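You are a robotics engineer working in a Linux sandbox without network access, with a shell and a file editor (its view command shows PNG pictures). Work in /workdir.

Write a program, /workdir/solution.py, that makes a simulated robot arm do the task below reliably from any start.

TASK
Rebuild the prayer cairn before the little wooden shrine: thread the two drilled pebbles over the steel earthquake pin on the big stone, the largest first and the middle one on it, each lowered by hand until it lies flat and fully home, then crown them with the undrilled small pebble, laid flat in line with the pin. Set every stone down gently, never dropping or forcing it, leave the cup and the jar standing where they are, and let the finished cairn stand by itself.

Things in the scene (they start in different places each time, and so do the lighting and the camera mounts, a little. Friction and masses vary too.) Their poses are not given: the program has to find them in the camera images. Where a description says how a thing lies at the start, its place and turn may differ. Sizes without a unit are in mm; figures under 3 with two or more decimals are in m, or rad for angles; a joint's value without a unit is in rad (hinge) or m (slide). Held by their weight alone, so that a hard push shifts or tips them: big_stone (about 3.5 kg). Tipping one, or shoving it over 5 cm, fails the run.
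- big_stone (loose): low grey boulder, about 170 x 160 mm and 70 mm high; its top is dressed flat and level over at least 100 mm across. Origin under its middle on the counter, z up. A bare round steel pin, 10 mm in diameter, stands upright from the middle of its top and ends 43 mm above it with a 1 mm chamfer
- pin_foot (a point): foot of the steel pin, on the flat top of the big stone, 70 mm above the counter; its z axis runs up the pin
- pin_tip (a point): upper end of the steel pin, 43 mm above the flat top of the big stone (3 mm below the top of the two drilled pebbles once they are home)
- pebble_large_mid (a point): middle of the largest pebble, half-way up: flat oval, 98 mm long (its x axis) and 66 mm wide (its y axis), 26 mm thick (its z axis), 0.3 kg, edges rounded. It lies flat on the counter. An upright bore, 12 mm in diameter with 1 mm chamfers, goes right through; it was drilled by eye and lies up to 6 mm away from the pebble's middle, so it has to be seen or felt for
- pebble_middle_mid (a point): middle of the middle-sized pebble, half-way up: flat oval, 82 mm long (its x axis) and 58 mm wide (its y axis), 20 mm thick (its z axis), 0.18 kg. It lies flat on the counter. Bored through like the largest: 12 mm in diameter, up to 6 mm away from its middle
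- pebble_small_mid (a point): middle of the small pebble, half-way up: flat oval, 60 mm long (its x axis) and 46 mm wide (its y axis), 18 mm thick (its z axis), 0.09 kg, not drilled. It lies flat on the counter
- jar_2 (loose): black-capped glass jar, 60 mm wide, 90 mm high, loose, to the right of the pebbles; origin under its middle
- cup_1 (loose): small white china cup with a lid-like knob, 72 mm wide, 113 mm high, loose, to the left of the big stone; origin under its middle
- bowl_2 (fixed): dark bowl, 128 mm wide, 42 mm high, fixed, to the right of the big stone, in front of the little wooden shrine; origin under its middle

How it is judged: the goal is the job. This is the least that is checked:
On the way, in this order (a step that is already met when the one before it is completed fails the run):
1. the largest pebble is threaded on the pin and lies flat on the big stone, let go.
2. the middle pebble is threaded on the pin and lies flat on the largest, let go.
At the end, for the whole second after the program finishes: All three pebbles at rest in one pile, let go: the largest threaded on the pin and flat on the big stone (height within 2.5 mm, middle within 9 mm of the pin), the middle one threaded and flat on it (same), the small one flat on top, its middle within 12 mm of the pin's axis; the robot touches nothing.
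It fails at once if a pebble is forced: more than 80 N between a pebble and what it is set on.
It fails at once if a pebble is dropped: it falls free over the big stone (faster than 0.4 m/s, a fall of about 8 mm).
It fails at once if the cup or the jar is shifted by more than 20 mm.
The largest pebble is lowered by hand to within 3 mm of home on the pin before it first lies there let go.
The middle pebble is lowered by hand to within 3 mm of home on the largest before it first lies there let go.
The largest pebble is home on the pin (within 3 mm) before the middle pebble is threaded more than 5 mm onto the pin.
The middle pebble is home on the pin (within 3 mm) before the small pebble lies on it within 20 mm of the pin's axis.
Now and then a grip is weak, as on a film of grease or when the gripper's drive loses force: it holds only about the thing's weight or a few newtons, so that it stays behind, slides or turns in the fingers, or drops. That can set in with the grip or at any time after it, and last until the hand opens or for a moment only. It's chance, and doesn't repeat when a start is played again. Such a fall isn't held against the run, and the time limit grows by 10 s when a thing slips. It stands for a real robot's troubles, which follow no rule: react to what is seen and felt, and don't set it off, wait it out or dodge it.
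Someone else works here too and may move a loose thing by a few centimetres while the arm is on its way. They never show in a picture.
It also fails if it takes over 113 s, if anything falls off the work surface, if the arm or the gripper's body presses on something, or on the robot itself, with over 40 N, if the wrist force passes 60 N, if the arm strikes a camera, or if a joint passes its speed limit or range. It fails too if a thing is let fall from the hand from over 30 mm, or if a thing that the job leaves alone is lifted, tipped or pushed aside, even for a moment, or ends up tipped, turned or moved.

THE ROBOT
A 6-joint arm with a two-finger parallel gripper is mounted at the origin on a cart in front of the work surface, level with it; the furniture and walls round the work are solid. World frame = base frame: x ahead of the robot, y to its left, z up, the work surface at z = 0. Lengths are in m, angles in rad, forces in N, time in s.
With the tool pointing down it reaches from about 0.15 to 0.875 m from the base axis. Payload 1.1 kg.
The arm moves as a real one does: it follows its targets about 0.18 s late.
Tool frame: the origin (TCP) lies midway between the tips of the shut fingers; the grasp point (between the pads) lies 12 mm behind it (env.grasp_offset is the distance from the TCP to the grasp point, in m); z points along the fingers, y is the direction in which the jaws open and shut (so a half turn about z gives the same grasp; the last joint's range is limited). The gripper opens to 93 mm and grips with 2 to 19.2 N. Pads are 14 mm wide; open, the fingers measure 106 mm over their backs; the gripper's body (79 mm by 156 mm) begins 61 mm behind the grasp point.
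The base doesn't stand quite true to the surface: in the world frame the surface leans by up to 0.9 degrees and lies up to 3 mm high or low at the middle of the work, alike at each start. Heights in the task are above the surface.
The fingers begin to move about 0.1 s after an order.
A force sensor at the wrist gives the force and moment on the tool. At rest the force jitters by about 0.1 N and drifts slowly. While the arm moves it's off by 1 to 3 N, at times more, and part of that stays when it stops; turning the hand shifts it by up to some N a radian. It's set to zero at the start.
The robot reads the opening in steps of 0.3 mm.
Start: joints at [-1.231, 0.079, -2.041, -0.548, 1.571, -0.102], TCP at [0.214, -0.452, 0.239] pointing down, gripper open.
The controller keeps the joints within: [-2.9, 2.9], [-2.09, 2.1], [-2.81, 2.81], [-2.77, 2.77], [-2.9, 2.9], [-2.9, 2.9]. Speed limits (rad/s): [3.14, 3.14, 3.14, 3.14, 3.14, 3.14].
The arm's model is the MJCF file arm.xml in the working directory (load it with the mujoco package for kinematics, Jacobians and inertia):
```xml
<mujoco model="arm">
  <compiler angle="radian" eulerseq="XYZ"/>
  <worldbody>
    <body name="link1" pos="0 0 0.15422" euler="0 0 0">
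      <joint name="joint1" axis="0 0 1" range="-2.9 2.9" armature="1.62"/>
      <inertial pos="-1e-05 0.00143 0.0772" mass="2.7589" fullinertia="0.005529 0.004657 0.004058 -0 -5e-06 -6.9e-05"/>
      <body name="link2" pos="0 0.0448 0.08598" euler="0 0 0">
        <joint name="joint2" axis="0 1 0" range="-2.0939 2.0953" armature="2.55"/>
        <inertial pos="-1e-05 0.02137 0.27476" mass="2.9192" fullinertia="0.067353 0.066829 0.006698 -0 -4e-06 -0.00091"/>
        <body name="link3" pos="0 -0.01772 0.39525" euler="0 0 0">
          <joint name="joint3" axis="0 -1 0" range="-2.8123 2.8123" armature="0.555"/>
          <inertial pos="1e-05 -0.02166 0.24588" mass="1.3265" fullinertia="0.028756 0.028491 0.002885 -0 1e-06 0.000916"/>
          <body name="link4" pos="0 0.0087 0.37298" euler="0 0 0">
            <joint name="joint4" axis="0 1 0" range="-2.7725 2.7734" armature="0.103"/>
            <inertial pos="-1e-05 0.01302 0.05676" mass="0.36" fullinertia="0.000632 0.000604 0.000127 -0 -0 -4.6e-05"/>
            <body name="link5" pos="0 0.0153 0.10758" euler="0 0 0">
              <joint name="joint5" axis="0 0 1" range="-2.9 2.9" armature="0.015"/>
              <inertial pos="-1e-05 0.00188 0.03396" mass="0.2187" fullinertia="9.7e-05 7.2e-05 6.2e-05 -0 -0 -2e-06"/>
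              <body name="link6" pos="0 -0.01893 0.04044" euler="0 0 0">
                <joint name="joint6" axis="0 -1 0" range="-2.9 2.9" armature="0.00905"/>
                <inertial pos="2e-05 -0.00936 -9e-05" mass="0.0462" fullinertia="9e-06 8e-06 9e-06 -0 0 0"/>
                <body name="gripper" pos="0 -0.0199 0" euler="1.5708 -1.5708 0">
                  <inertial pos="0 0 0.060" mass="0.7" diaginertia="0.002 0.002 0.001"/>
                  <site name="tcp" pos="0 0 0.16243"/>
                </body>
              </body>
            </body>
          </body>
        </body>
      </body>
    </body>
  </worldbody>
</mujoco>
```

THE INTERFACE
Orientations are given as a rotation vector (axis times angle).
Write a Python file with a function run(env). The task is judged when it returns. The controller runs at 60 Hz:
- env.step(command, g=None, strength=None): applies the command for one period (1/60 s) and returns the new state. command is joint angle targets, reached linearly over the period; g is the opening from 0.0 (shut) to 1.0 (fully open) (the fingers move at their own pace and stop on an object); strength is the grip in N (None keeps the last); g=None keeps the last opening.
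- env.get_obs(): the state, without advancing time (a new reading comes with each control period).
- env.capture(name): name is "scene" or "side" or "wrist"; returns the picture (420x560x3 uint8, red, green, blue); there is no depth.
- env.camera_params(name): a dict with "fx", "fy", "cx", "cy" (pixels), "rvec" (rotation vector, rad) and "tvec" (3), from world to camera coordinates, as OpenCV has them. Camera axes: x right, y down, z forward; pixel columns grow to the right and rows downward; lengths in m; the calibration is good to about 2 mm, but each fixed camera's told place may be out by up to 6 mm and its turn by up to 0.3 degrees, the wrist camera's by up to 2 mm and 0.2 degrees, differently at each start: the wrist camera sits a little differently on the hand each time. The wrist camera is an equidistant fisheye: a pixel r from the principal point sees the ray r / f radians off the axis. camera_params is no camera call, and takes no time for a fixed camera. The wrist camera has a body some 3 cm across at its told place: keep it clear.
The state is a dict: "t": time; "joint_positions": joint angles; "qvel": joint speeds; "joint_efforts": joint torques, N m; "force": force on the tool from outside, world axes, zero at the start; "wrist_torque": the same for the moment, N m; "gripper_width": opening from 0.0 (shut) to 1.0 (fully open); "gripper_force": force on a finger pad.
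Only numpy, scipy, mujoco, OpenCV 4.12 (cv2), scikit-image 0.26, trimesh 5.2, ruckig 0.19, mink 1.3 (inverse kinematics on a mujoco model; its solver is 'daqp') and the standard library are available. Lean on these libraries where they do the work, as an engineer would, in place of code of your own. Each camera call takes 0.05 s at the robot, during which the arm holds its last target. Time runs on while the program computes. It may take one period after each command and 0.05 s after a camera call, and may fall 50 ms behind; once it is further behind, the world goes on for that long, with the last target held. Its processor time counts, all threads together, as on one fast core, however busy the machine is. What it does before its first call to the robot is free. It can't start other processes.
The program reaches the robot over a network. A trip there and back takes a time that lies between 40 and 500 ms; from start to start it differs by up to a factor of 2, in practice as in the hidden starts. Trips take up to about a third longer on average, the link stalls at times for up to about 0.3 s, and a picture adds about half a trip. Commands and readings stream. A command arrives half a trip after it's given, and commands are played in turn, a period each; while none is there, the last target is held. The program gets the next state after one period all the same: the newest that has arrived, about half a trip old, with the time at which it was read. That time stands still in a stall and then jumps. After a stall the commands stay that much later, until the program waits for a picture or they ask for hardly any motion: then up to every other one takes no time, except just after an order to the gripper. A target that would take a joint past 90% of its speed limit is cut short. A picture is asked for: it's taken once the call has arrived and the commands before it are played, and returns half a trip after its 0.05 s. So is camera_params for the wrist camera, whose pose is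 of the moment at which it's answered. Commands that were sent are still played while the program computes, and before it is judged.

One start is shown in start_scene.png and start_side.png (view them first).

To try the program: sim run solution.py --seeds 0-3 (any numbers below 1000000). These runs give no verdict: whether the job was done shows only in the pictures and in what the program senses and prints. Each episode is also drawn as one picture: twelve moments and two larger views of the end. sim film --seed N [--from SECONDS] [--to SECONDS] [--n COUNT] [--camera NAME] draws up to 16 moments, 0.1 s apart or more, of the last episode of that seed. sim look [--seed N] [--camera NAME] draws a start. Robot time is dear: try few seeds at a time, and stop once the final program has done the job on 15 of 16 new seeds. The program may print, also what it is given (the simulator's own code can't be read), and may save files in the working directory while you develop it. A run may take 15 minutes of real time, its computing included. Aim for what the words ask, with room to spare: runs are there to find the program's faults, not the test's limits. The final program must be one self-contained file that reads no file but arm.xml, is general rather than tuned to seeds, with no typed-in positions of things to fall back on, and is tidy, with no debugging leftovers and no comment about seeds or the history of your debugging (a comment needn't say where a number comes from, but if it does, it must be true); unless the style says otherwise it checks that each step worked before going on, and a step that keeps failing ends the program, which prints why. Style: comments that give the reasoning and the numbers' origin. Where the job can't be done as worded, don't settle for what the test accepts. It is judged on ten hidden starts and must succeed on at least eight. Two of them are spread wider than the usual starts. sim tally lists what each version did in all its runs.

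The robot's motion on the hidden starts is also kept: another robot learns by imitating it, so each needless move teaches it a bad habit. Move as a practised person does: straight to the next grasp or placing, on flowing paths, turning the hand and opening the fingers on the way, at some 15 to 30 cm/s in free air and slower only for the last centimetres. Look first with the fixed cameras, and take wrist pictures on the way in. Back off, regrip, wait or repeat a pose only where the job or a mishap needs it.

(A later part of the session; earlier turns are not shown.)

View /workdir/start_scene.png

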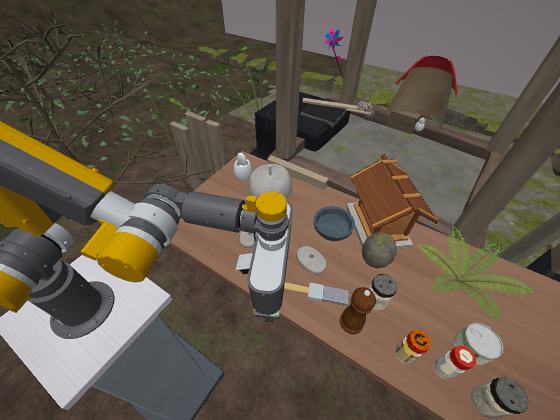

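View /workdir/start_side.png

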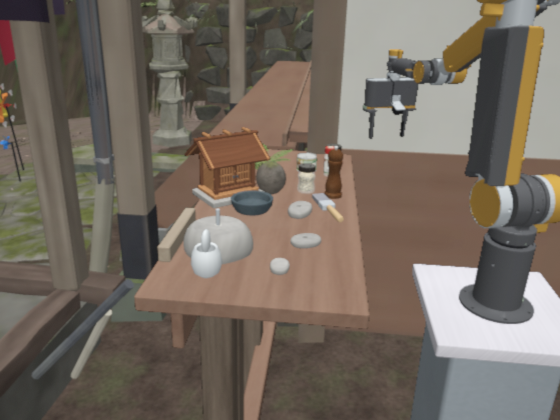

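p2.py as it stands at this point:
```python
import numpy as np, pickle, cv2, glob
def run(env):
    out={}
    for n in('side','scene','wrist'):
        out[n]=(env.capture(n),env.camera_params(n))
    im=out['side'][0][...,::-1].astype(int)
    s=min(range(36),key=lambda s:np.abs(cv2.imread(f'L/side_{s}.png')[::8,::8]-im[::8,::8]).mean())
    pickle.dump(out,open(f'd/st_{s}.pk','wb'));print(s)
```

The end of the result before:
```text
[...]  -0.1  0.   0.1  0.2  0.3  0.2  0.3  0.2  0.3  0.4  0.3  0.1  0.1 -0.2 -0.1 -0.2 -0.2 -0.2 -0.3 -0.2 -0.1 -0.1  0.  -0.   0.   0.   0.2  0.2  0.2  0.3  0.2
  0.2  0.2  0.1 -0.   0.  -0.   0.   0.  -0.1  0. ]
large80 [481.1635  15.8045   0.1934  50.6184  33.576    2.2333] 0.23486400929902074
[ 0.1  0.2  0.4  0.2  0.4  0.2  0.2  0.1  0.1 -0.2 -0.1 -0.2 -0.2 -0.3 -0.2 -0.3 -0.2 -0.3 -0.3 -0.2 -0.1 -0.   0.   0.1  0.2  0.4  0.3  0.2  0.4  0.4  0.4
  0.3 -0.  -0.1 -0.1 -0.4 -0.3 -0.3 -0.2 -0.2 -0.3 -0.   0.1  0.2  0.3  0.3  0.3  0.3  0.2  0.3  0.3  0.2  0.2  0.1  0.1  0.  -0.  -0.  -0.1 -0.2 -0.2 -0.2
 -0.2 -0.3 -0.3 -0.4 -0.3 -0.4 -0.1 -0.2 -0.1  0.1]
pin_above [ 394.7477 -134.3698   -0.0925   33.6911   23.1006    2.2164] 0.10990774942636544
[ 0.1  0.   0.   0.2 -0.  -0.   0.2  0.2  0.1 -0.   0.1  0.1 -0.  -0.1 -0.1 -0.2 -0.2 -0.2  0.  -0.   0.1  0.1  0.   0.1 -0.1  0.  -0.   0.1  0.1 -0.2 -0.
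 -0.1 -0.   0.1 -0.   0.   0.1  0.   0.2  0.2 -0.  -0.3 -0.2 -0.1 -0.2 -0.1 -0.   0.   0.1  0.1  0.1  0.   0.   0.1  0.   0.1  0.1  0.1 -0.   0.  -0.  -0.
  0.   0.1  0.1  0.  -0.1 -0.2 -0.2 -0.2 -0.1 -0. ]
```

```bash
cd /workdir; cat > a_vision.py <<'E'
"""Rebuild the cairn: thread two drilled pebbles on the pin and crown them with the small one.

The fixed cameras give the rough layout. One wrist picture above each pebble fixes the grasp.
A second one, just short of the pin, shows the pin and the bore of the held pebble together, so
most of the camera's mounting error cancels. The wrist force tells when a pebble is home.

Everything is in metres in the counter's frame (z = 0 on the counter, z along its normal).
A hand pose is (x, y, z, yaw): the TCP, with the fingers pointing down and the tool's x axis,
which is the camera's side, at the angle yaw.
"""
from dataclasses import dataclass
from itertools import permutations

import cv2
import mujoco
import numpy as np
from scipy import ndimage
from scipy.optimize import least_squares
from scipy.spatial.transform import Rotation

cv2.setNumThreads(1)

# The base's lean against the counter is alike at each start. Touching the counter with the shut
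# fingers at three places gave the plane z = 0.0028 - 0.0066 x - 0.0080 y in the base frame.
COUNTER_ROT = Rotation.from_rotvec([-0.0080, 0.0066, 0.0]).as_matrix()
COUNTER_POS = np.array([0.0, 0.0, 0.0028])
WORK_AREA = ((0.26, 0.76), (-0.62, 0.12))   # x and y range of counter that is searched

# Sizes from the task.
STONE_TOP, PIN_TOP = 0.070, 0.113
PIN_RADIUS, BORE_RADIUS, CHAMFER = 0.005, 0.006, 0.001
MAX_OPENING, GRIP_FORCE = 0.093, 19.2
BODY_HALF = np.array([0.040, 0.080])        # gripper body, along the tool's x and y
BODY_HEIGHT = 0.072                         # its underside above the fingertips
PAD_HALF_WIDTH, FINGER_THICKNESS = 0.007, 0.007
RATE = 60

MORTAR_RADIUS = 0.0095                      # pale ring round the pin's foot, from wrist pictures


@dataclass(eq=False)
class Pebble:
    name: str
    length: float
    width: float
    thickness: float
    drilled: bool
    home: float                 # height of its underside in the finished cairn
    pose: np.ndarray = None     # x, y and direction of the long axis, as last seen
    rest: float = 0.0           # height of what it lies on
    placed: bool = False

    def reach(self, angle):
        """Half its extent in the direction `angle` from the long axis.

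        Outlines in wrist pictures fit a superellipse of exponent 2.23; the extent of such a
        curve is a norm with the dual exponent, 1.81.
        """
        along, across = self.length / 2 * np.cos(angle), self.width / 2 * np.sin(angle)
        return (np.abs(along) ** 1.81 + np.abs(across) ** 1.81) ** (1 / 1.81)


@dataclass(eq=False)
class Upright:
    """A round thing standing on the counter, as (height, radius) slices."""
    name: str
    slices: np.ndarray
    top: float                  # highest point, pin or knob included
    top_radius: float           # room that the highest part needs round the middle
    xy: np.ndarray = None

    @property
    def radius(self):
        return self.slices[:, 1].max()


def make_things():
    """Overall sizes are the task's; the profiles in between are read off the side picture."""
    pebbles = [Pebble("large pebble", 0.098, 0.066, 0.026, True, STONE_TOP),
               Pebble("middle pebble", 0.082, 0.058, 0.020, True, STONE_TOP + 0.026),
               Pebble("small pebble", 0.060, 0.046, 0.018, False, STONE_TOP + 0.046)]
    stone = Upright("big stone", np.array([[0, 74], [15, 82], [35, 80], [55, 71], [70, 58]]) / 1e3,
                    PIN_TOP, PIN_RADIUS)
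    cup = Upright("cup", np.array([[0, 24], [15, 33], [32, 36], [55, 31], [68, 24]]) / 1e3,
                  0.113, 0.030)
    jar = Upright("jar", np.array([[0, 28], [90, 30]]) / 1e3, 0.090, 0.030)
    return pebbles, stone, cup, jar


class Mishap(Exception):
    """A step did not work, but may when it is tried again."""


def unit(angle):
    return np.stack([np.cos(angle), np.sin(angle)], axis=-1)


def bearing(vector):
    return np.arctan2(vector[..., 1], vector[..., 0])


def wrap(angle, period=2 * np.pi):
    return (angle + period / 2) % period - period / 2


def at_height(xy, z):
    return np.concatenate([xy, np.broadcast_to(z, xy.shape[:-1])[..., None]], axis=-1)


def grid(x_range, y_range, step):
    return np.stack(np.meshgrid(np.arange(*x_range, step), np.arange(*y_range, step),
                                indexing="ij"), axis=-1)


def square(centre, half):
    return (centre[0] - half, centre[0] + half), (centre[1] - half, centre[1] + half)


# ---------------------------------------------------------------------------------- seeing

def camera_pose(params):
    """Rotation (camera to counter frame) and position of a camera."""
    rot = Rotation.from_rotvec(params["rvec"]).as_matrix().T
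    return COUNTER_ROT.T @ rot, COUNTER_ROT.T @ (-rot @ params["tvec"] - COUNTER_POS)


class View:
    """A picture with its camera's pose, and its pixels sorted into wood, pale and dark."""

    def __init__(self, image, params, rot, pos, fisheye):
        self.rot, self.pos, self.fisheye = rot, pos, fisheye
        self.focal = np.array([params["fx"], params["fy"]])
        self.centre = np.array([params["cx"], params["cy"]])
        self.rgb = image.astype(np.float32)
        red, green, blue = cv2.split(cv2.GaussianBlur(self.rgb, (3, 3), 0.6) + 2)
        self.grey = (red + green + blue) / 3
        # The light's colour and strength vary, so both are taken relative to the counter, which
        # is the reddest large thing in view: about 0.35 redder than stone on this scale.
        redness = np.log(red * red / (green * blue)) / 2
        counter = at_height(grid(*WORK_AREA, 0.01), 0.0)
        reds, greys = self.sample(redness, counter), self.sample(self.grey, counter)
        wood_red = np.percentile(reds[greys > 0], 75)
        self.wood_grey = np.median(greys[np.abs(reds - wood_red) < 0.04])
        self.wood = np.clip((redness - wood_red + 0.20) / 0.10, 0, 1)
        self.dark = np.clip((0.60 - self.grey / self.wood_grey) / 0.2, 0, 1)
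        self.pale = (1 - self.wood) * (1 - self.dark) * (redness > wood_red - 0.52)

    def project(self, points):
        local = (points - self.pos) @ self.rot
        if self.fisheye:
            side = np.hypot(local[..., 0], local[..., 1]) + 1e-9
            scale = np.arctan2(side, local[..., 2]) / side
        else:
            scale = 1 / local[..., 2]
        return local[..., :2] * scale[..., None] * self.focal + self.centre

    def sample(self, layer, points):
        """Values of an image layer at a 2-D array of points; 0 outside the picture."""
        return cv2.remap(layer, self.project(points).astype(np.float32), None, cv2.INTER_LINEAR)

    def slopes(self, pixels):
        """For wrist pixels, how far their rays run in x and y per unit of height."""
        off = (pixels - self.centre) / self.focal
        angle = np.linalg.norm(off, axis=-1, keepdims=True)
        rays = np.concatenate([off * np.sinc(angle / np.pi), np.cos(angle)], axis=-1) @ self.rot.T
        return rays[..., :2] / rays[..., 2:]

    def slide(self, xy, z_from, z_to):
        """Where the ray through (xy, z_from) meets the height z_to."""
        return self.pos[:2] + (xy - self.pos[:2]) * (self.pos[2] - z_to) / (self.pos[2] - z_from)


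ANGLES = np.linspace(0, 2 * np.pi, 48, endpoint=False)
NORMALS = unit(ANGLES)
# A pebble's rounded edge: height and inset of its slices, as shares of the thickness.
EDGE_PROFILE = np.array([[0.0, 0.33], [0.08, 0.16], [0.25, 0.04], [0.5, 0.0],
                         [0.75, 0.04], [0.92, 0.16], [1.0, 0.33]])
OUTLINE_PLANE = 0.011           # outlines are compared at about half a pebble's height


def silhouette(view, pebble, poses, rest):
    """Support function, over NORMALS, of a pebble's silhouette on the outline plane."""
    heights, insets = (EDGE_PROFILE * pebble.thickness).T
    scale = (view.pos[2] - rest - OUTLINE_PLANE) / (view.pos[2] - rest - heights)
    reach = (poses[:, :2] - view.pos[:2]) @ NORMALS.T + pebble.reach(ANGLES - poses[:, 2:])
    return NORMALS @ view.pos[:2] + (scale * (reach[..., None] - insets)).max(axis=-1)


def fit_outline(view, pebble, edge, rest=0.0):
    """Fit a flat-lying pebble to edge points; returns the share that agrees, and the pose."""
    middle = np.median(edge, axis=0)
    sight = (middle - view.pos[:2]) / (view.pos[2] - rest)
    pixel = (view.pos[2] - rest) * np.hypot(1, np.linalg.norm(sight)) / view.focal[0]
    tolerance = 0.0007 + 0.5 * pixel * np.hypot(1, NORMALS @ sight)
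    along = edge @ NORMALS.T
    best = np.append(middle, 0.0)
    # All turns are tried at once, coarse and then fine. For each, the middle follows by
    # reweighted least squares, which lets go of edges that belong to something else.
    for turns, slacks in ((np.arange(0, 180, 15), (6, 3, 2, 1)), (np.arange(-9, 10, 1.5), (1, 1))):
        poses = best + np.outer(np.radians(turns), [0, 0, 1])
        for slack in slacks:
            gaps = along - silhouette(view, pebble, poses, rest)[:, None]
            facet, gap = gaps.argmax(axis=-1), gaps.max(axis=-1)
            agree = 1 / (1 + (gap / (slack * tolerance[facet])) ** 2)
            weighted = (NORMALS[facet] * (agree ** 2)[..., None]).transpose(0, 2, 1)
            poses[:, :2] += np.linalg.solve(weighted @ NORMALS[facet] + 1e-3 * np.eye(2),
                                            weighted @ gap[..., None])[..., 0]
        best = poses[agree.sum(axis=1).argmax()]
    return agree.sum(axis=1).max() / len(ANGLES), best


def sight_pebbles(view, pebbles, area):
    """Every pale blob of a pebble's size on the wood, fitted as each of the pebbles in turn."""
    step = 0.002
    cells = grid(*area, step)
    pale = (view.sample(view.pale, at_height(cells, OUTLINE_PLANE)) > 0.5).astype(np.uint8)
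    pale = cv2.morphologyEx(pale, cv2.MORPH_CLOSE, np.ones((7, 7), np.uint8))   # fills the bores
    depth = cv2.GaussianBlur(cv2.distanceTransform(np.pad(pale, 1), cv2.DIST_L2, 5)[1:-1, 1:-1],
                             (0, 0), 1.5) * step
    peaks = (depth == ndimage.maximum_filter(depth, 21)) & (depth > 0.013) & (depth < 0.045)
    radii = np.arange(0.014, 0.090, 0.0005)
    sightings = []
    for middle in cells[peaks]:
        rays = middle + NORMALS[:, None] * radii[:, None]
        wood = view.sample(view.wood, at_height(rays, OUTLINE_PLANE)) > 0.5
        # A ray may start in the bore, through which wood shows; the edge is where wood begins.
        begins = wood[:, 1:] & ~wood[:, :-1]
        edge = rays[np.arange(len(rays)), begins.argmax(axis=1)][begins.any(axis=1)]
        if len(edge) >= len(rays) // 2:
            sightings.append([fit_outline(view, pebble, edge) for pebble in pebbles])
    return sightings


def name_pebbles(views, pebbles, area):
    """Share out the blobs seen in several views among the pebbles; {pebble: (score, pose)}."""
    places = []
    for view in views:
        for fits in sight_pebbles(view, pebbles, area):
            score, pose = max(fits, key=lambda fit: fit[0])
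            if score < 0.4:
                continue
            near = [p for p in places if np.linalg.norm(p["xy"] - pose[:2]) < 0.035]
            if not near:
                places.append({"xy": pose[:2], "fits": {}})
            seen = (near or places[-1:])[0]["fits"]
            if view not in seen or score > max(fit[0] for fit in seen[view]):
                seen[view] = fits

    def evidence(place, index):
        # A high power, so that one clean outline outweighs several half-hidden ones.
        return sum(fits[index][0] ** 4 for fits in place["fits"].values()) if place else 0.0

    choice = max(permutations(places + [None] * len(pebbles), len(pebbles)),
                 key=lambda picks: sum(evidence(p, i) for i, p in enumerate(picks)))
    return {pebble: max((fits[i] for fits in place["fits"].values()), key=lambda fit: fit[0])
            for i, (pebble, place) in enumerate(zip(pebbles, choice)) if place}


def rim_points(view, thing, centres, grow):
    """Points on the silhouette of `thing`, grown by `grow`, for each of many places."""
    heights, radii = thing.slices.T
    heights = heights + grow * np.linspace(-1, 1, len(heights))
    normals = NORMALS[::3]
    reach = ((centres - view.pos[:2]) @ normals.T)[..., None] + radii + grow
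    outermost = (reach / (view.pos[2] - heights)).argmax(axis=-1)
    return at_height(centres[:, None] + normals * (radii + grow)[outermost, None],
                     heights[outermost])


def locate(views, thing, area, step):
    """The place in `area` at which an upright thing best fills its silhouette, and the score."""
    centres = grid(*area, step).reshape(-1, 2)
    score = np.zeros(len(centres))
    for view in views:
        layer = 1 - view.wood if thing.name == "jar" else view.pale
        core, inside, outside = (
            view.sample(layer, rim_points(view, thing, centres, grow)).mean(axis=1)
            for grow in (-0.016, -0.006, 0.006))
        match = (core + inside) / 2 - outside
        if thing.name == "jar":
            # The black side of its cap, facing the camera, tells the jar from other things.
            facing = bearing(view.pos[:2] - centres)[:, None] + np.linspace(-1, 1, 7)
            cap = at_height(centres[:, None] + thing.radius * unit(facing), thing.top - 0.008)
            match *= 0.5 + 0.5 * view.sample(view.dark, cap).mean(axis=1)
        score += match / len(views)
    return score.max(), centres[score.argmax()]


def fit_patch(view, point, radius, layers, start):
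    """Fit a drawing made of flat-coloured layers to the wrist picture round `point`.

    layers(hit, params) lists, back to front, how far each pixel lies inside each layer, where
    hit(z) is the place at which the pixels' rays pass the height z. The colours are solved for,
    so the light does not matter. Returns the parameters, the share of the patch's variance that
    the drawing explains, and each layer's brightness relative to the background.
    """
    pixel = np.linalg.norm(point - view.pos) / view.focal[0]
    span = int(radius / pixel)
    offsets = grid((-span, span + 1), (-span, span + 1), 1).reshape(-1, 2)
    pixels = offsets[np.linalg.norm(offsets, axis=1) <= span] + view.project(point).astype(int)
    pixels = np.clip(pixels, 0, np.array(view.grey.shape[::-1]) - 1)
    colours, slopes = view.rgb[pixels[:, 1], pixels[:, 0]], view.slopes(pixels)
    background = np.column_stack([np.ones(len(pixels)), (pixels - pixels.mean(axis=0)) / span])

    def hit(z):
        return view.pos[:2] + slopes * (z - view.pos[2])

    def solve(params):
        shown, free = [], 1.0
        for inside in reversed(layers(hit, params)):
            cover = 0.5 + 0.5 * np.tanh(inside / (1.1 * pixel))     # the lens blurs by a pixel
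            shown.insert(0, cover * free)
            free = free * (1 - cover)
        basis = np.column_stack([background, *shown])
        paint = np.linalg.solve(basis.T @ basis + 0.05 * np.eye(basis.shape[1]), basis.T @ colours)
        return (basis @ paint - colours).ravel(), paint

    # Solved in mm from the start, so that the solver's first steps are about 1 mm.
    fit = least_squares(lambda mm: solve(start + mm / 1e3)[0], np.zeros(len(start)),
                        xtol=1e-2, ftol=1e-3, max_nfev=15)
    params = start + fit.x / 1e3
    misfit, paint = solve(params)
    explained = 1 - np.mean(misfit ** 2) / colours.var(axis=0).mean()
    return params, explained, paint[3:].sum(axis=1) / paint[0].sum()


def disc(points, centre, radius):
    return radius - np.linalg.norm(points - centre, axis=1)


def spots(view, guess, z, half, size):
    """Places near `guess` with a spot about `size` in radius on plain stone, best first."""
    step = 0.001
    cells = grid(*square(guess, half + 0.02), step)
    grey = view.sample(view.grey, at_height(cells, z)).astype(float)
    distance = np.linalg.norm(grid((-20, 21), (-20, 21), 1), axis=-1) * step

    def mean(values, mask):
        return cv2.filter2D(values, -1, mask / mask.sum())

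    ring, core = (distance > size + 0.002) & (distance < size + 0.006), distance < size
    around = mean(grey, ring)
    unrest = np.sqrt(np.maximum(mean(grey ** 2, ring) - around ** 2, 0))
    contrast = np.sqrt(np.maximum(mean(grey ** 2, core) - 2 * around * mean(grey, core)
                                  + around ** 2, 0))
    score = contrast / (unrest + 0.05 * view.wood_grey)
    score *= (np.linalg.norm(cells - guess, axis=-1) < half) & (around > 0.6 * view.wood_grey)
    peaks = (score == ndimage.maximum_filter(score, 15)) & (score > 0.5)
    return cells[peaks][np.argsort(-score[peaks])]


def find_pin(view, guess, floor):
    """The pin's axis, when it stands in a surface at the height `floor`; None if not seen."""
    bare = floor < STONE_TOP + 0.01

    def layers(hit, params):
        xy = params[:2]
        top = [disc(hit(PIN_TOP - CHAMFER), xy, PIN_RADIUS),
               disc(hit(PIN_TOP), xy, PIN_RADIUS - CHAMFER)]
        if floor > PIN_TOP:                 # the tip is sunk in the middle pebble's bore
            mouth = disc(hit(floor - CHAMFER), xy, BORE_RADIUS)
            return [mouth, np.minimum(mouth, top[0] - CHAMFER / 2)]
        foot, run = hit(floor), hit(PIN_TOP - CHAMFER) - hit(floor)
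        share = np.clip(np.sum((xy - foot) * run, axis=1) / (np.sum(run ** 2, axis=1) + 1e-12), 0, 1)
        shaft = disc(foot + share[:, None] * run, xy, PIN_RADIUS)
        # A bore has 1 mm of play round the pin, so the collar gets a middle of its own.
        collar = (disc(foot, xy, MORTAR_RADIUS) if bare
                  else disc(hit(floor - CHAMFER), params[2:], BORE_RADIUS))
        return [collar, shaft] + top

    z = 0.65 * floor + 0.35 * PIN_TOP
    for xy in spots(view, guess, z, 0.07, 0.012 if bare else 0.008)[:3]:
        start = xy if bare or floor > PIN_TOP else np.tile(xy, 2)
        params, explained, shades = fit_patch(view, np.append(xy, z), 0.018 if bare else 0.012,
                                              layers, start)
        if explained > 0.7 and (shades[0] > 0) == bare:     # mortar is pale, a bore is dark
            return params[:2]
    return None


def find_bore(view, pebble, guess, top):
    """Middle of the bore's mouth, taken to be at the height `top`, and the height that its
    apparent size suggests; None if it is not seen."""
    def layers(hit, params):
        # The third parameter moves the mouth along the line of sight, changing only its size.
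        z = params[2]
        xy = view.slide(params[:2], top, z)
        mouth = disc(hit(z - CHAMFER), xy, BORE_RADIUS)
        through = disc(hit(z - pebble.thickness + CHAMFER), xy, BORE_RADIUS)
        return [disc(hit(z), xy, BORE_RADIUS + CHAMFER), mouth, np.minimum(mouth, through)]

    for xy in spots(view, guess, top, 0.022, BORE_RADIUS)[:2]:
        params, explained, _ = fit_patch(view, np.append(xy, top), 0.011, layers, np.append(xy, top))
        if explained > 0.8:
            return params
    return None


E
cat > t1.py <<'E'
from a_vision import *
import pickle,glob,time
np.set_printoptions(precision=3,suppress=True,linewidth=200)
def V(im,c,n):return View(im,c,*camera_pose(c),n=='wrist')
L=[]
for s in (0,1,3,4,8,9,10,11,12,15,19,23,26,28):
    d=pickle.load(open(f'd/st_{s}.pk','rb'));t=time.time()
    vs=[V(*d[n],n) for n in('side','scene','wrist')]
    peb,stone,cup,jar=make_things();t1=time.time()
    r=name_pebbles(vs,peb,WORK_AREA);t2=time.time()
    r1=name_pebbles(vs[:1],peb,WORK_AREA)
    t3=time.time()
    a,stone.xy=locate(vs[:2],stone,WORK_AREA,.012)
    b,cup.xy=locate(vs[:2],cup,(WORK_AREA[0],(stone.xy[1],.12)),.008)
    c,jar.xy=locate(vs,jar,(WORK_AREA[0],(-.62,stone.xy[1])),.008)
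    print(s,[f'{r[p][0]:.2f}/{r1.get(p,[0])[0]:.2f}{r[p][1]}' if p in r else None for p in peb],f'{a:.2f} {b:.2f} {c:.2f}',np.array([t1-t,t2-t1,time.time()-t3]))
    ims=[]
    for v,(x0,y0) in zip(vs[:2],((140,120),(180,130))):
        im=v.rgb.astype('u1')[...,::-1].copy();im=cv2.resize(im,None,fx=1.2,fy=1.2)
        for th in(stone,cup,jar):
            for u in v.project(rim_points(v,th,th.xy[None],0))[0]:cv2.circle(im,tuple((u*1.2).astype(int)),1,(0,255,255),-1)
        for p,col in zip(peb,((0,0,255),(0,200,0),(255,0,0))):
            if p in r:
                q=r[p][1];e=[q[:2]+k*unit(q[2])*p.length/2 for k in(-1,1)];u=(v.project(at_height(np.array(e),.012))*1.2).astype(int);cv2.line(im,tuple(u[0]),tuple(u[1]),col,1)
        ims.append(im[int(y0*1.2):int(y0*1.2)+230,int(x0*1.2):int(x0*1.2)+280])
    L.append(np.hstack(ims))
L.append(L[0]*0)
cv2.imwrite('m.png',np.vstack([np.hstack(L[i:i+3]) for i in range(0,15,3)]))
log,pics=pickle.load(open('d/p1.pk','rb'))
for p in pics:
    v=V(p[2],p[3],p[1]);t=time.time()
    if p[0][:3]=='pin':print(p[0],find_pin(v,np.array([.62,-.14]),.07)*1e3,time.time()-t)
    if p[0][:3]in('mid','shu'):print(p[0],find_bore(v,peb[1],np.array([.45,-.29]),.02)*1e3,time.time()-t,name_pebbles([v],peb[1:2],square([.45,-.29],.11)).values())
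E
OMP_NUM_THREADS=1 python t1.py
```

View /workdir/m.png

```text
0 ['0.86/0.48[ 0.422 -0.182  0.314]', '0.96/0.89[ 0.493 -0.092  2.409]', '0.94/0.80[ 0.372 -0.275  2.906]'] 0.52 0.64 0.59 [0.051 0.224 0.157]
1 ['0.91/0.48[0.487 0.015 0.209]', '0.95/0.95[ 0.447 -0.295  1.283]', '0.95/0.95[ 0.398 -0.142 -0.105]'] 0.68 0.57 0.60 [0.033 0.215 0.192]
3 ['0.90/0.85[ 0.436 -0.348  1.885]', '0.97/0.96[ 0.415 -0.202  2.592]', '0.97/0.97[ 0.488 -0.133  1.911]'] 0.57 0.66 0.40 [0.029 0.231 0.169]
4 ['0.75/0.75[ 0.442 -0.124  2.775]', '0.97/0.61[ 0.445 -0.45   0.995]', '0.86/0.73[ 0.377 -0.233  1.361]'] 0.65 0.64 0.50 [0.027 0.243 0.164]
8 ['0.48/0.43[ 0.493 -0.455  0.   ]', '0.90/0.90[ 0.438 -0.178  1.1  ]', '0.75/0.75[ 0.343 -0.301  0.838]'] 0.68 0.64 0.29 [0.022 0.138 0.153]
9 ['0.82/0.82[ 0.432 -0.024  1.388]', '0.93/0.82[ 0.396 -0.285  0.838]', '0.95/0.86[ 0.461 -0.4    2.801]'] 0.59 0.67 0.43 [0.018 0.195 0.16 ]
10 ['0.93/0.89[ 0.486 -0.319  1.466]', '0.81/0.79[ 0.448 -0.133  1.963]', '0.93/0.93[ 0.577 -0.058  0.34 ]'] 0.63 0.67 0.67 [0.02  0.25  0.211]
11 ['0.92/0.92[ 0.467 -0.267  2.199]', '0.96/0.96[ 0.475 -0.119  1.937]', '0.97/0.97[ 0.377 -0.327  0.602]'] 0.52 0.61 0.40 [0.043 0.279 0.167]
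12 ['0.86/0.86[ 0.412 -0.16   2.278]', '0.94/0.94[ 0.342 -0.315  2.592]', '0.92/0.85[ 0.46  -0.25   2.251]'] 0.73 0.68 0.58 [0.022 0.246 0.171]
15 ['0.92/0.89[ 0.452 -0.215  1.492]', '0.94/0.94[ 0.569 -0.014  1.492]', '0.97/0.89[ 0.479 -0.378  1.492]'] 0.64 0.70 0.47 [0.029 0.289 0.166]
19 ['0.89/0.89[ 0.474 -0.055  0.524]', '0.84/0.80[ 0.442 -0.393  2.644]', '0.92/0.92[ 0.458 -0.297  1.073]'] 0.67 0.58 0.52 [0.02  0.311 0.168]
23 ['0.83/0.83[ 0.437 -0.301  2.225]', '0.96/0.96[0.516 0.009 1.597]', '0.97/0.94[ 0.372 -0.216  1.257]'] 0.60 0.71 0.72 [0.02  0.215 0.163]
26 ['0.95/0.95[ 0.491 -0.253  1.806]', '0.97/0.97[ 0.589 -0.043  2.278]', '0.95/0.95[ 0.401 -0.214  0.628]'] 0.59 0.68 0.71 [0.019 0.265 0.163]
28 ['0.93/0.90[ 0.378 -0.249  0.733]', '0.94/0.85[ 0.555 -0.315  0.209]', '0.94/0.88[ 0.455 -0.147  1.152]'] 0.68 0.70 0.58 [0.018 0.599 0.172]
mid100 [ 452.367 -286.32    12.246] 0.047414541244506836 dict_values([(np.float64(0.9752389067893851), array([ 0.448, -0.288,  1.257]))])
mid60 [ 452.101 -286.509   15.614] 0.035744667053222656 dict_values([(np.float64(0.948269022032583), array([ 0.448, -0.288,  1.257]))])
shut [ 449.854 -287.109   14.961] 0.06236553192138672 dict_values([(np.float64(0.6113238289728832), array([ 0.447, -0.289,  1.204]))])
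pin_above [ 635.889 -158.01 ] 0.046140432357788086
pin_b [ 635.344 -157.341] 0.07940864562988281
pin_c [ 635.191 -157.158] 0.04980635643005371
pin_d [ 636.363 -157.772] 0.06518340110778809
```

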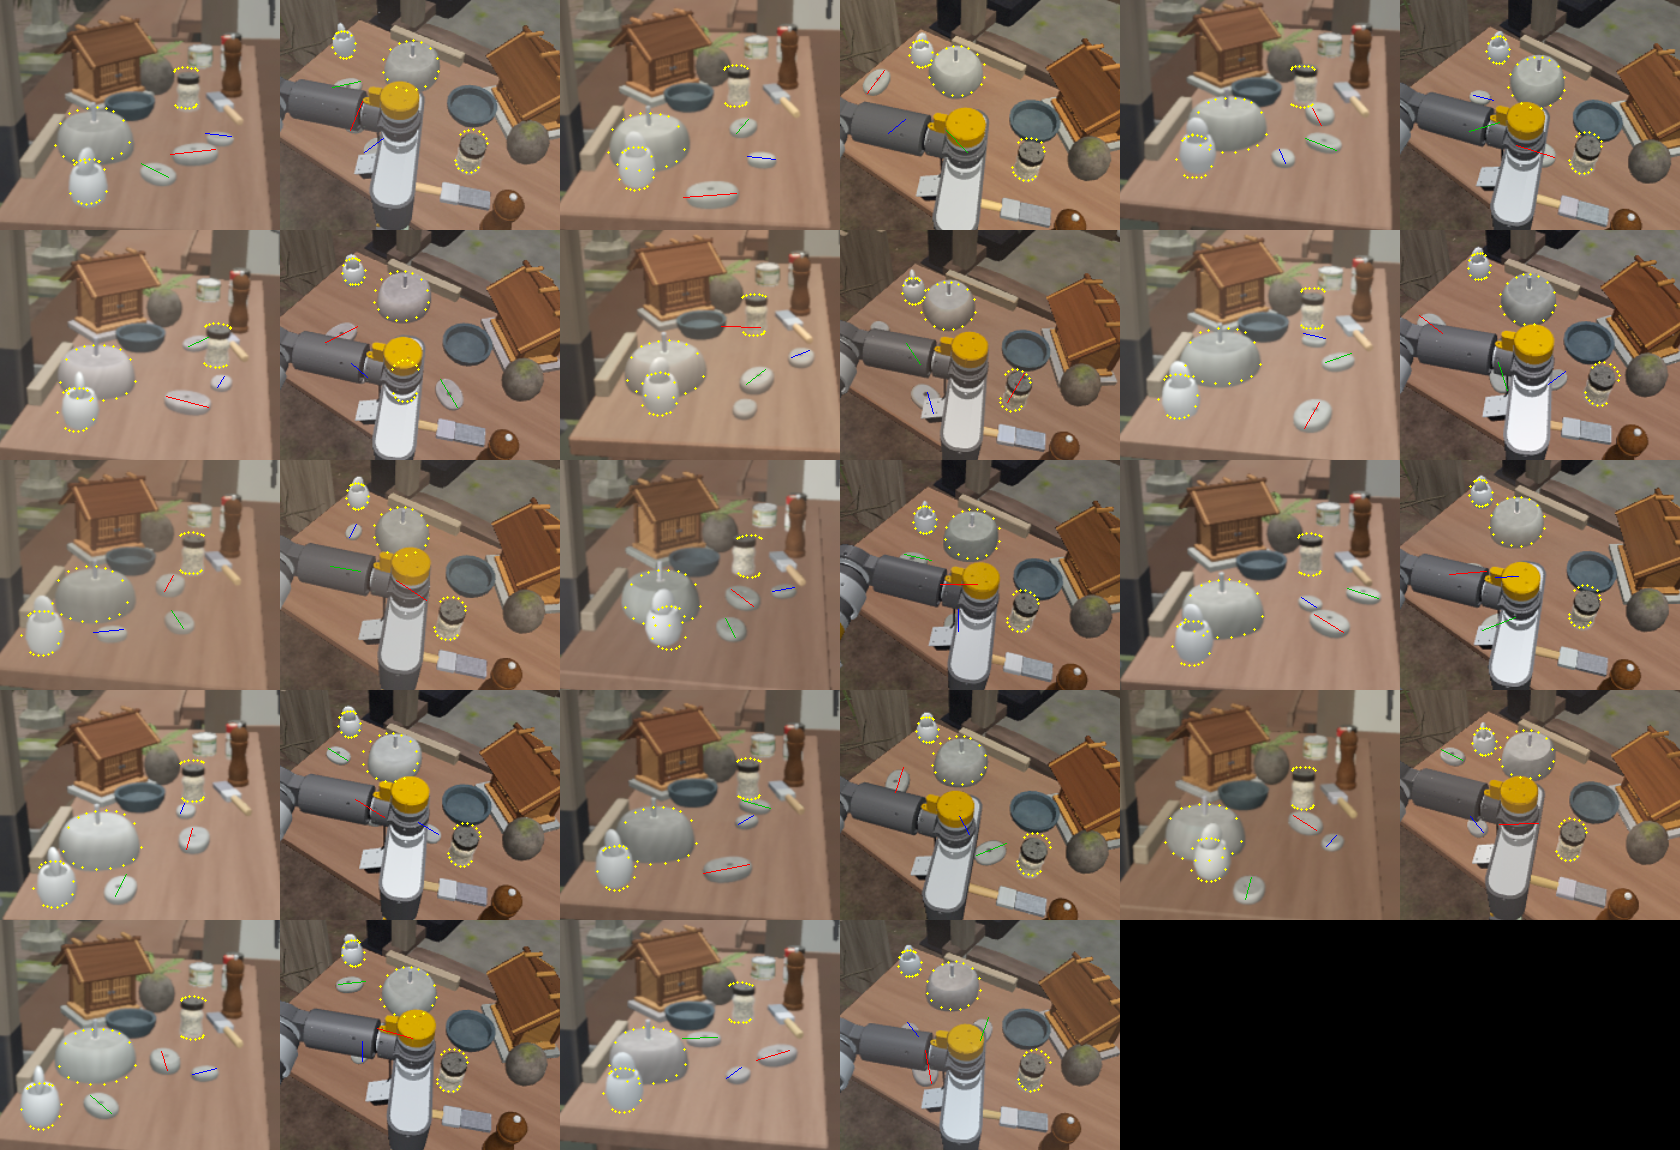

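```bash
cd /workdir; cat > z.py <<'E'
from a_vision import *
import pickle
def V(im,c,n):return View(im,c,*camera_pose(c),n=='wrist')
L=[]
for s in (0,1,8,10):
    d=pickle.load(open(f'd/st_{s}.pk','rb'));row=[]
    for n,(x0,y0) in(('side',(160,140)),('wrist',(0,130))):
        v=V(*d[n],n);r,g,b=cv2.split(cv2.GaussianBlur(v.rgb,(3,3),.6)+2);red=np.log(r*r/g/b)/2
        c=at_height(grid(*WORK_AREA,.01),0.);rs=v.sample(red,c)[v.sample(v.grey,c)>0];print(s,n,np.histogram(rs,np.arange(-.1,.5,.025))[0])
        row+=[cv2.resize(np.clip(a[y0:y0+170,x0:x0+220]*255,0,255).astype('u1'),None,fx=2,fy=2) for a in((red+.1)*1.8,v.pale)]
    L.append(np.hstack(row))
cv2.imwrite('m.png',np.vstack(L))
E
python z.py
```

View /workdir/m.png

```text
0 side [   9    4   71  122  537   52   55  106   46   69   24   26   38   81
  546 1495   54    5    5   11    5   15   27]
0 wrist [  6   1 118 378 146 231  56  20  41  21  28  33  45  20  33 141 964 283
   2   0   1   2   3]
1 side [  17    7    5   33  171  465   41   36   85   58   41   55   44   37
   60  185 1586  467    8    4    5    4    5]
1 wrist [ 91  16   3  10  96 473 196 109  18  16  24  21  22  38  45  35  78 966
 419   1   3   2   0]
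8 side [  18   22   31   46   57  209  217   92  175  103  108   44   81   85
  634 1257  106  125  196    9    5   23   28]
8 wrist [ 18  24  19  10  73 516 170  36  65  41  35  35  42  48 336 978 112  11
  13   4   2   0   6]
10 side [   0    4   37   65  201  296  344   61   92   84   62   60   40   49
  160  722 1135  135    6    8   21   45   64]
10 wrist [ 71   6   6  19 201 380 270  53  27  28  25  22  19  35  45  29  39 301
 939 134   0   0   2]
```

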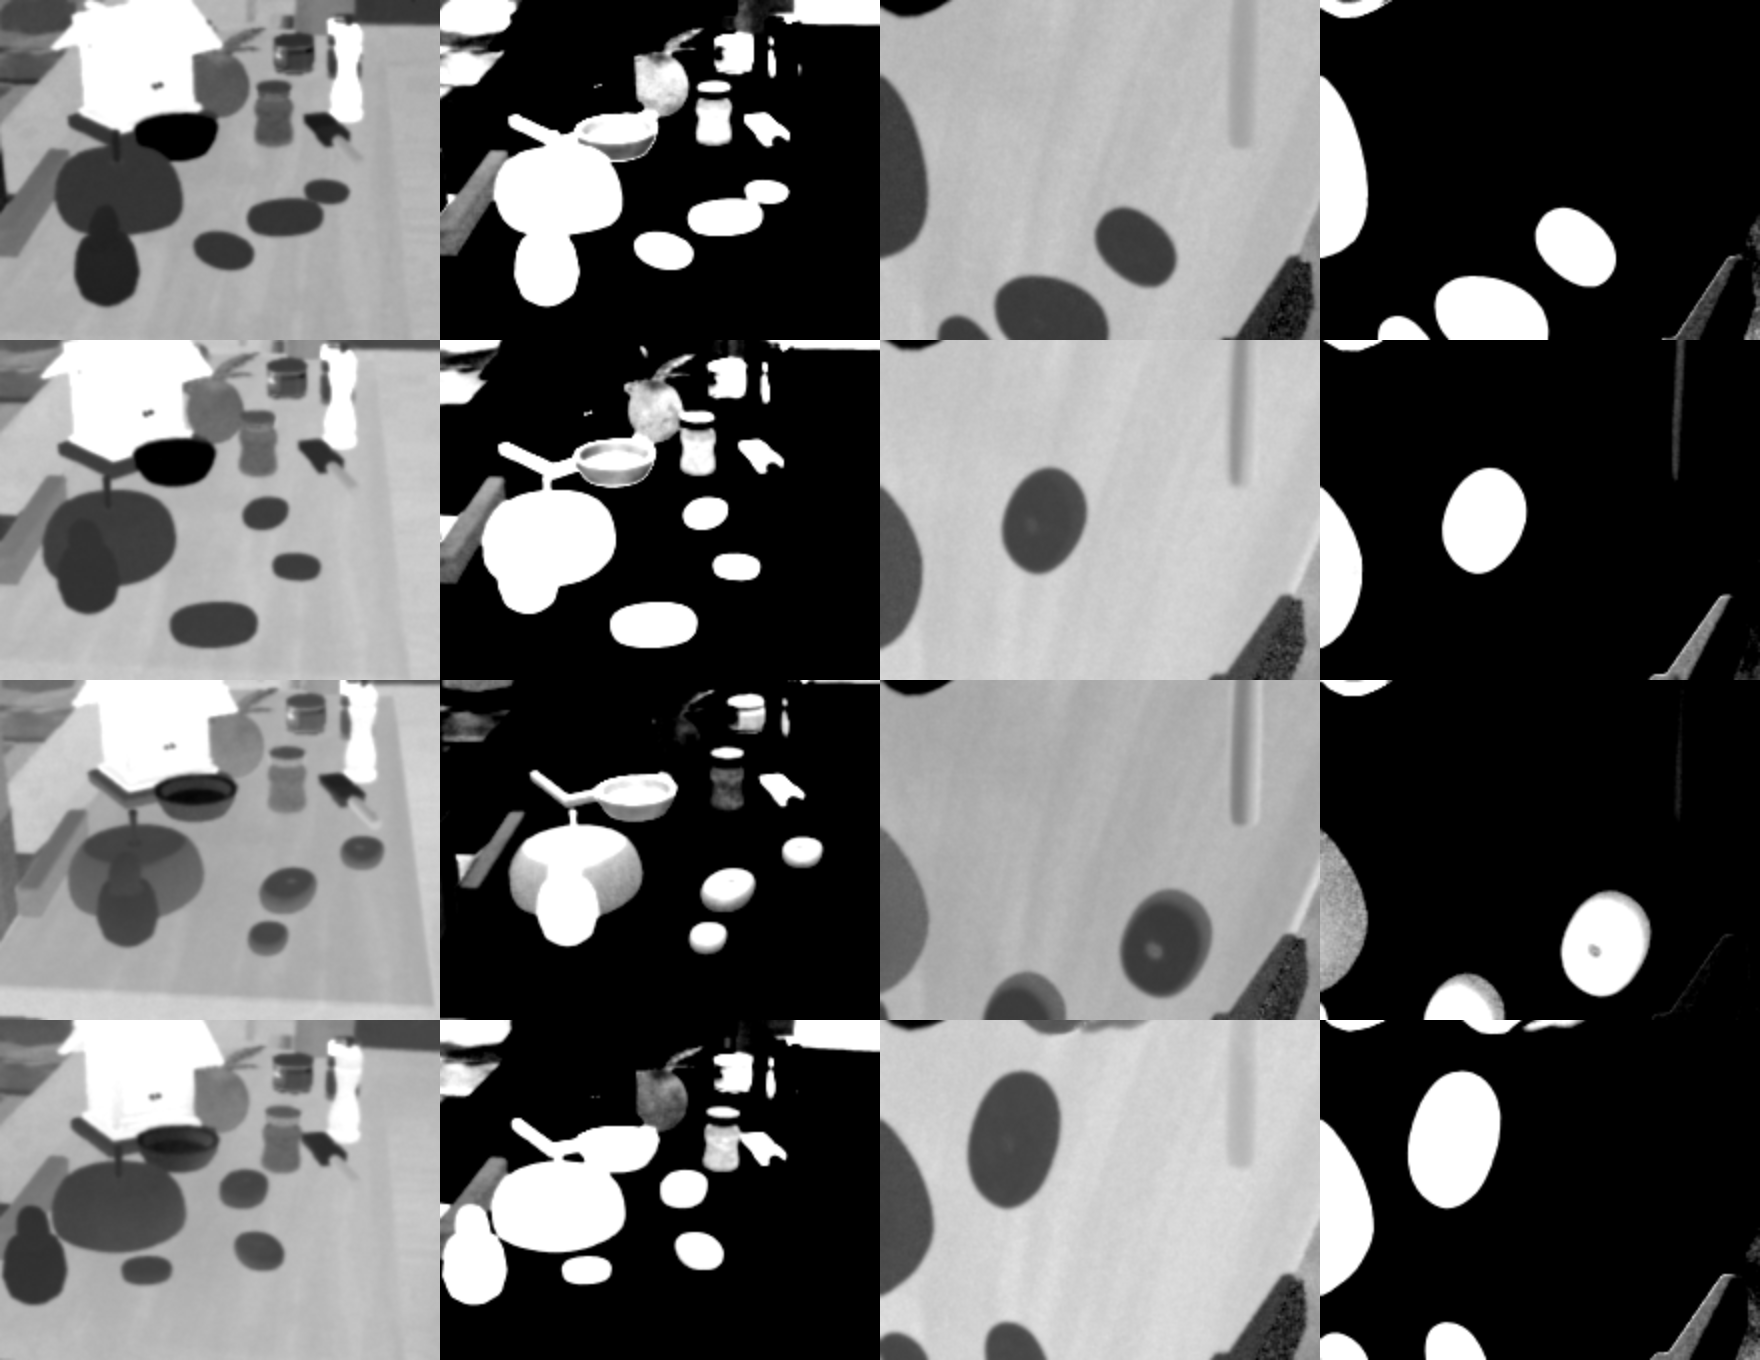

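```bash
cd /workdir; cat > z.py <<'E'
import a_vision,pickle,re,numpy as np
src=open('a_vision.py').read()
np.set_printoptions(precision=2,suppress=True,linewidth=200)
for red,thr,prof in [('np.log(red * red / (green * blue)) / 2',.15,1),('np.log(red / green)',.125,1),('np.log(red / green)',.14,1),('np.log(red / green)',.125,.7),('np.log(red / green)',.125,1.3),('np.log(red / green)',.14,.7)]:
    g={'__name__':'a_vision'};exec(src.replace('np.log(red * red / (green * blue)) / 2',red).replace('wood_red + 0.20) / 0.10',f'wood_red + {thr}) / 0.08'),g);globals().update({k:v for k,v in g.items() if k[:2]!='__'})
    EDGE_PROFILE[:,1]*=prof
    S=[]
    for s in (0,1,3,4,8,9,10,11,12,15,19,23,26,28):
        d=pickle.load(open(f'd/st_{s}.pk','rb'));im,c=d['side'];v=View(im,c,*camera_pose(c),False);peb=make_things()[0]
        r=name_pebbles([v],peb,WORK_AREA);S.append([r.get(p,[0])[0] for p in peb])
    print(red,thr,prof,np.mean(S,0));print(np.array(S).T)
E
OMP_NUM_THREADS=1 python z.py
```

```text
np.log(red * red / (green * blue)) / 2 0.15 1 [0.77 0.87 0.85]
[[0.52 0.55 0.69 0.91 0.81 0.94 0.92 0.79 0.77 0.89 0.44 0.76 0.88 0.9 ]
 [0.95 0.9  0.84 0.72 0.8  0.95 0.96 0.85 0.89 0.92 0.72 0.85 0.91 0.94]
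 [0.83 0.82 0.84 0.95 0.79 0.9  0.86 0.85 0.78 0.79 0.82 0.81 0.87 0.94]]
np.log(red / green) 0.125 1 [0.77 0.87 0.85]
[[0.52 0.54 0.7  0.88 0.75 0.94 0.94 0.79 0.79 0.9  0.44 0.77 0.89 0.93]
 [0.95 0.92 0.86 0.7  0.71 0.96 0.96 0.86 0.9  0.94 0.73 0.88 0.92 0.95]
 [0.83 0.85 0.85 0.92 0.74 0.9  0.89 0.86 0.79 0.81 0.83 0.84 0.88 0.95]]
np.log(red / green) 0.14 1 [0.79 0.88 0.88]
[[0.5  0.52 0.78 0.78 0.5  0.9  0.95 0.85 0.85 0.91 0.88 0.8  0.94 0.92]
 [0.93 0.96 0.92 0.6  0.71 0.9  0.87 0.93 0.95 0.96 0.78 0.94 0.96 0.9 ]
 [0.84 0.93 0.91 0.77 0.77 0.93 0.94 0.93 0.83 0.87 0.89 0.91 0.92 0.92]]
np.log(red / green) 0.125 0.7 [0.78 0.88 0.89]
[[0.52 0.55 0.81 0.75 0.71 0.86 0.93 0.92 0.86 0.9  0.44 0.85 0.96 0.88]
 [0.9  0.96 0.96 0.7  0.66 0.86 0.87 0.93 0.94 0.93 0.77 0.96 0.97 0.89]
 [0.83 0.96 0.93 0.84 0.71 0.9  0.98 0.96 0.83 0.87 0.89 0.94 0.95 0.9 ]]
np.log(red / green) 0.125 1.3 [0.72 0.82 0.8 ]
[[0.53 0.55 0.59 0.89 0.82 0.91 0.85 0.7  0.66 0.83 0.45 0.7  0.79 0.84]
 [0.88 0.83 0.76 0.71 0.75 0.93 0.95 0.78 0.81 0.88 0.68 0.78 0.81 0.9 ]
 [0.79 0.75 0.78 0.95 0.78 0.86 0.79 0.78 0.75 0.75 0.76 0.76 0.81 0.92]]
np.log(red / green) 0.14 0.7 [0.77 0.84 0.87]
[[0.52 0.51 0.86 0.67 0.48 0.78 0.84 0.94 0.85 0.84 0.87 0.87 0.92 0.81]
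 [0.83 0.92 0.95 0.6  0.81 0.78 0.75 0.95 0.91 0.89 0.79 0.96 0.94 0.76]
 [0.79 0.95 0.96 0.67 0.77 0.86 0.93 0.97 0.84 0.87 0.89 0.96 0.95 0.82]]
```

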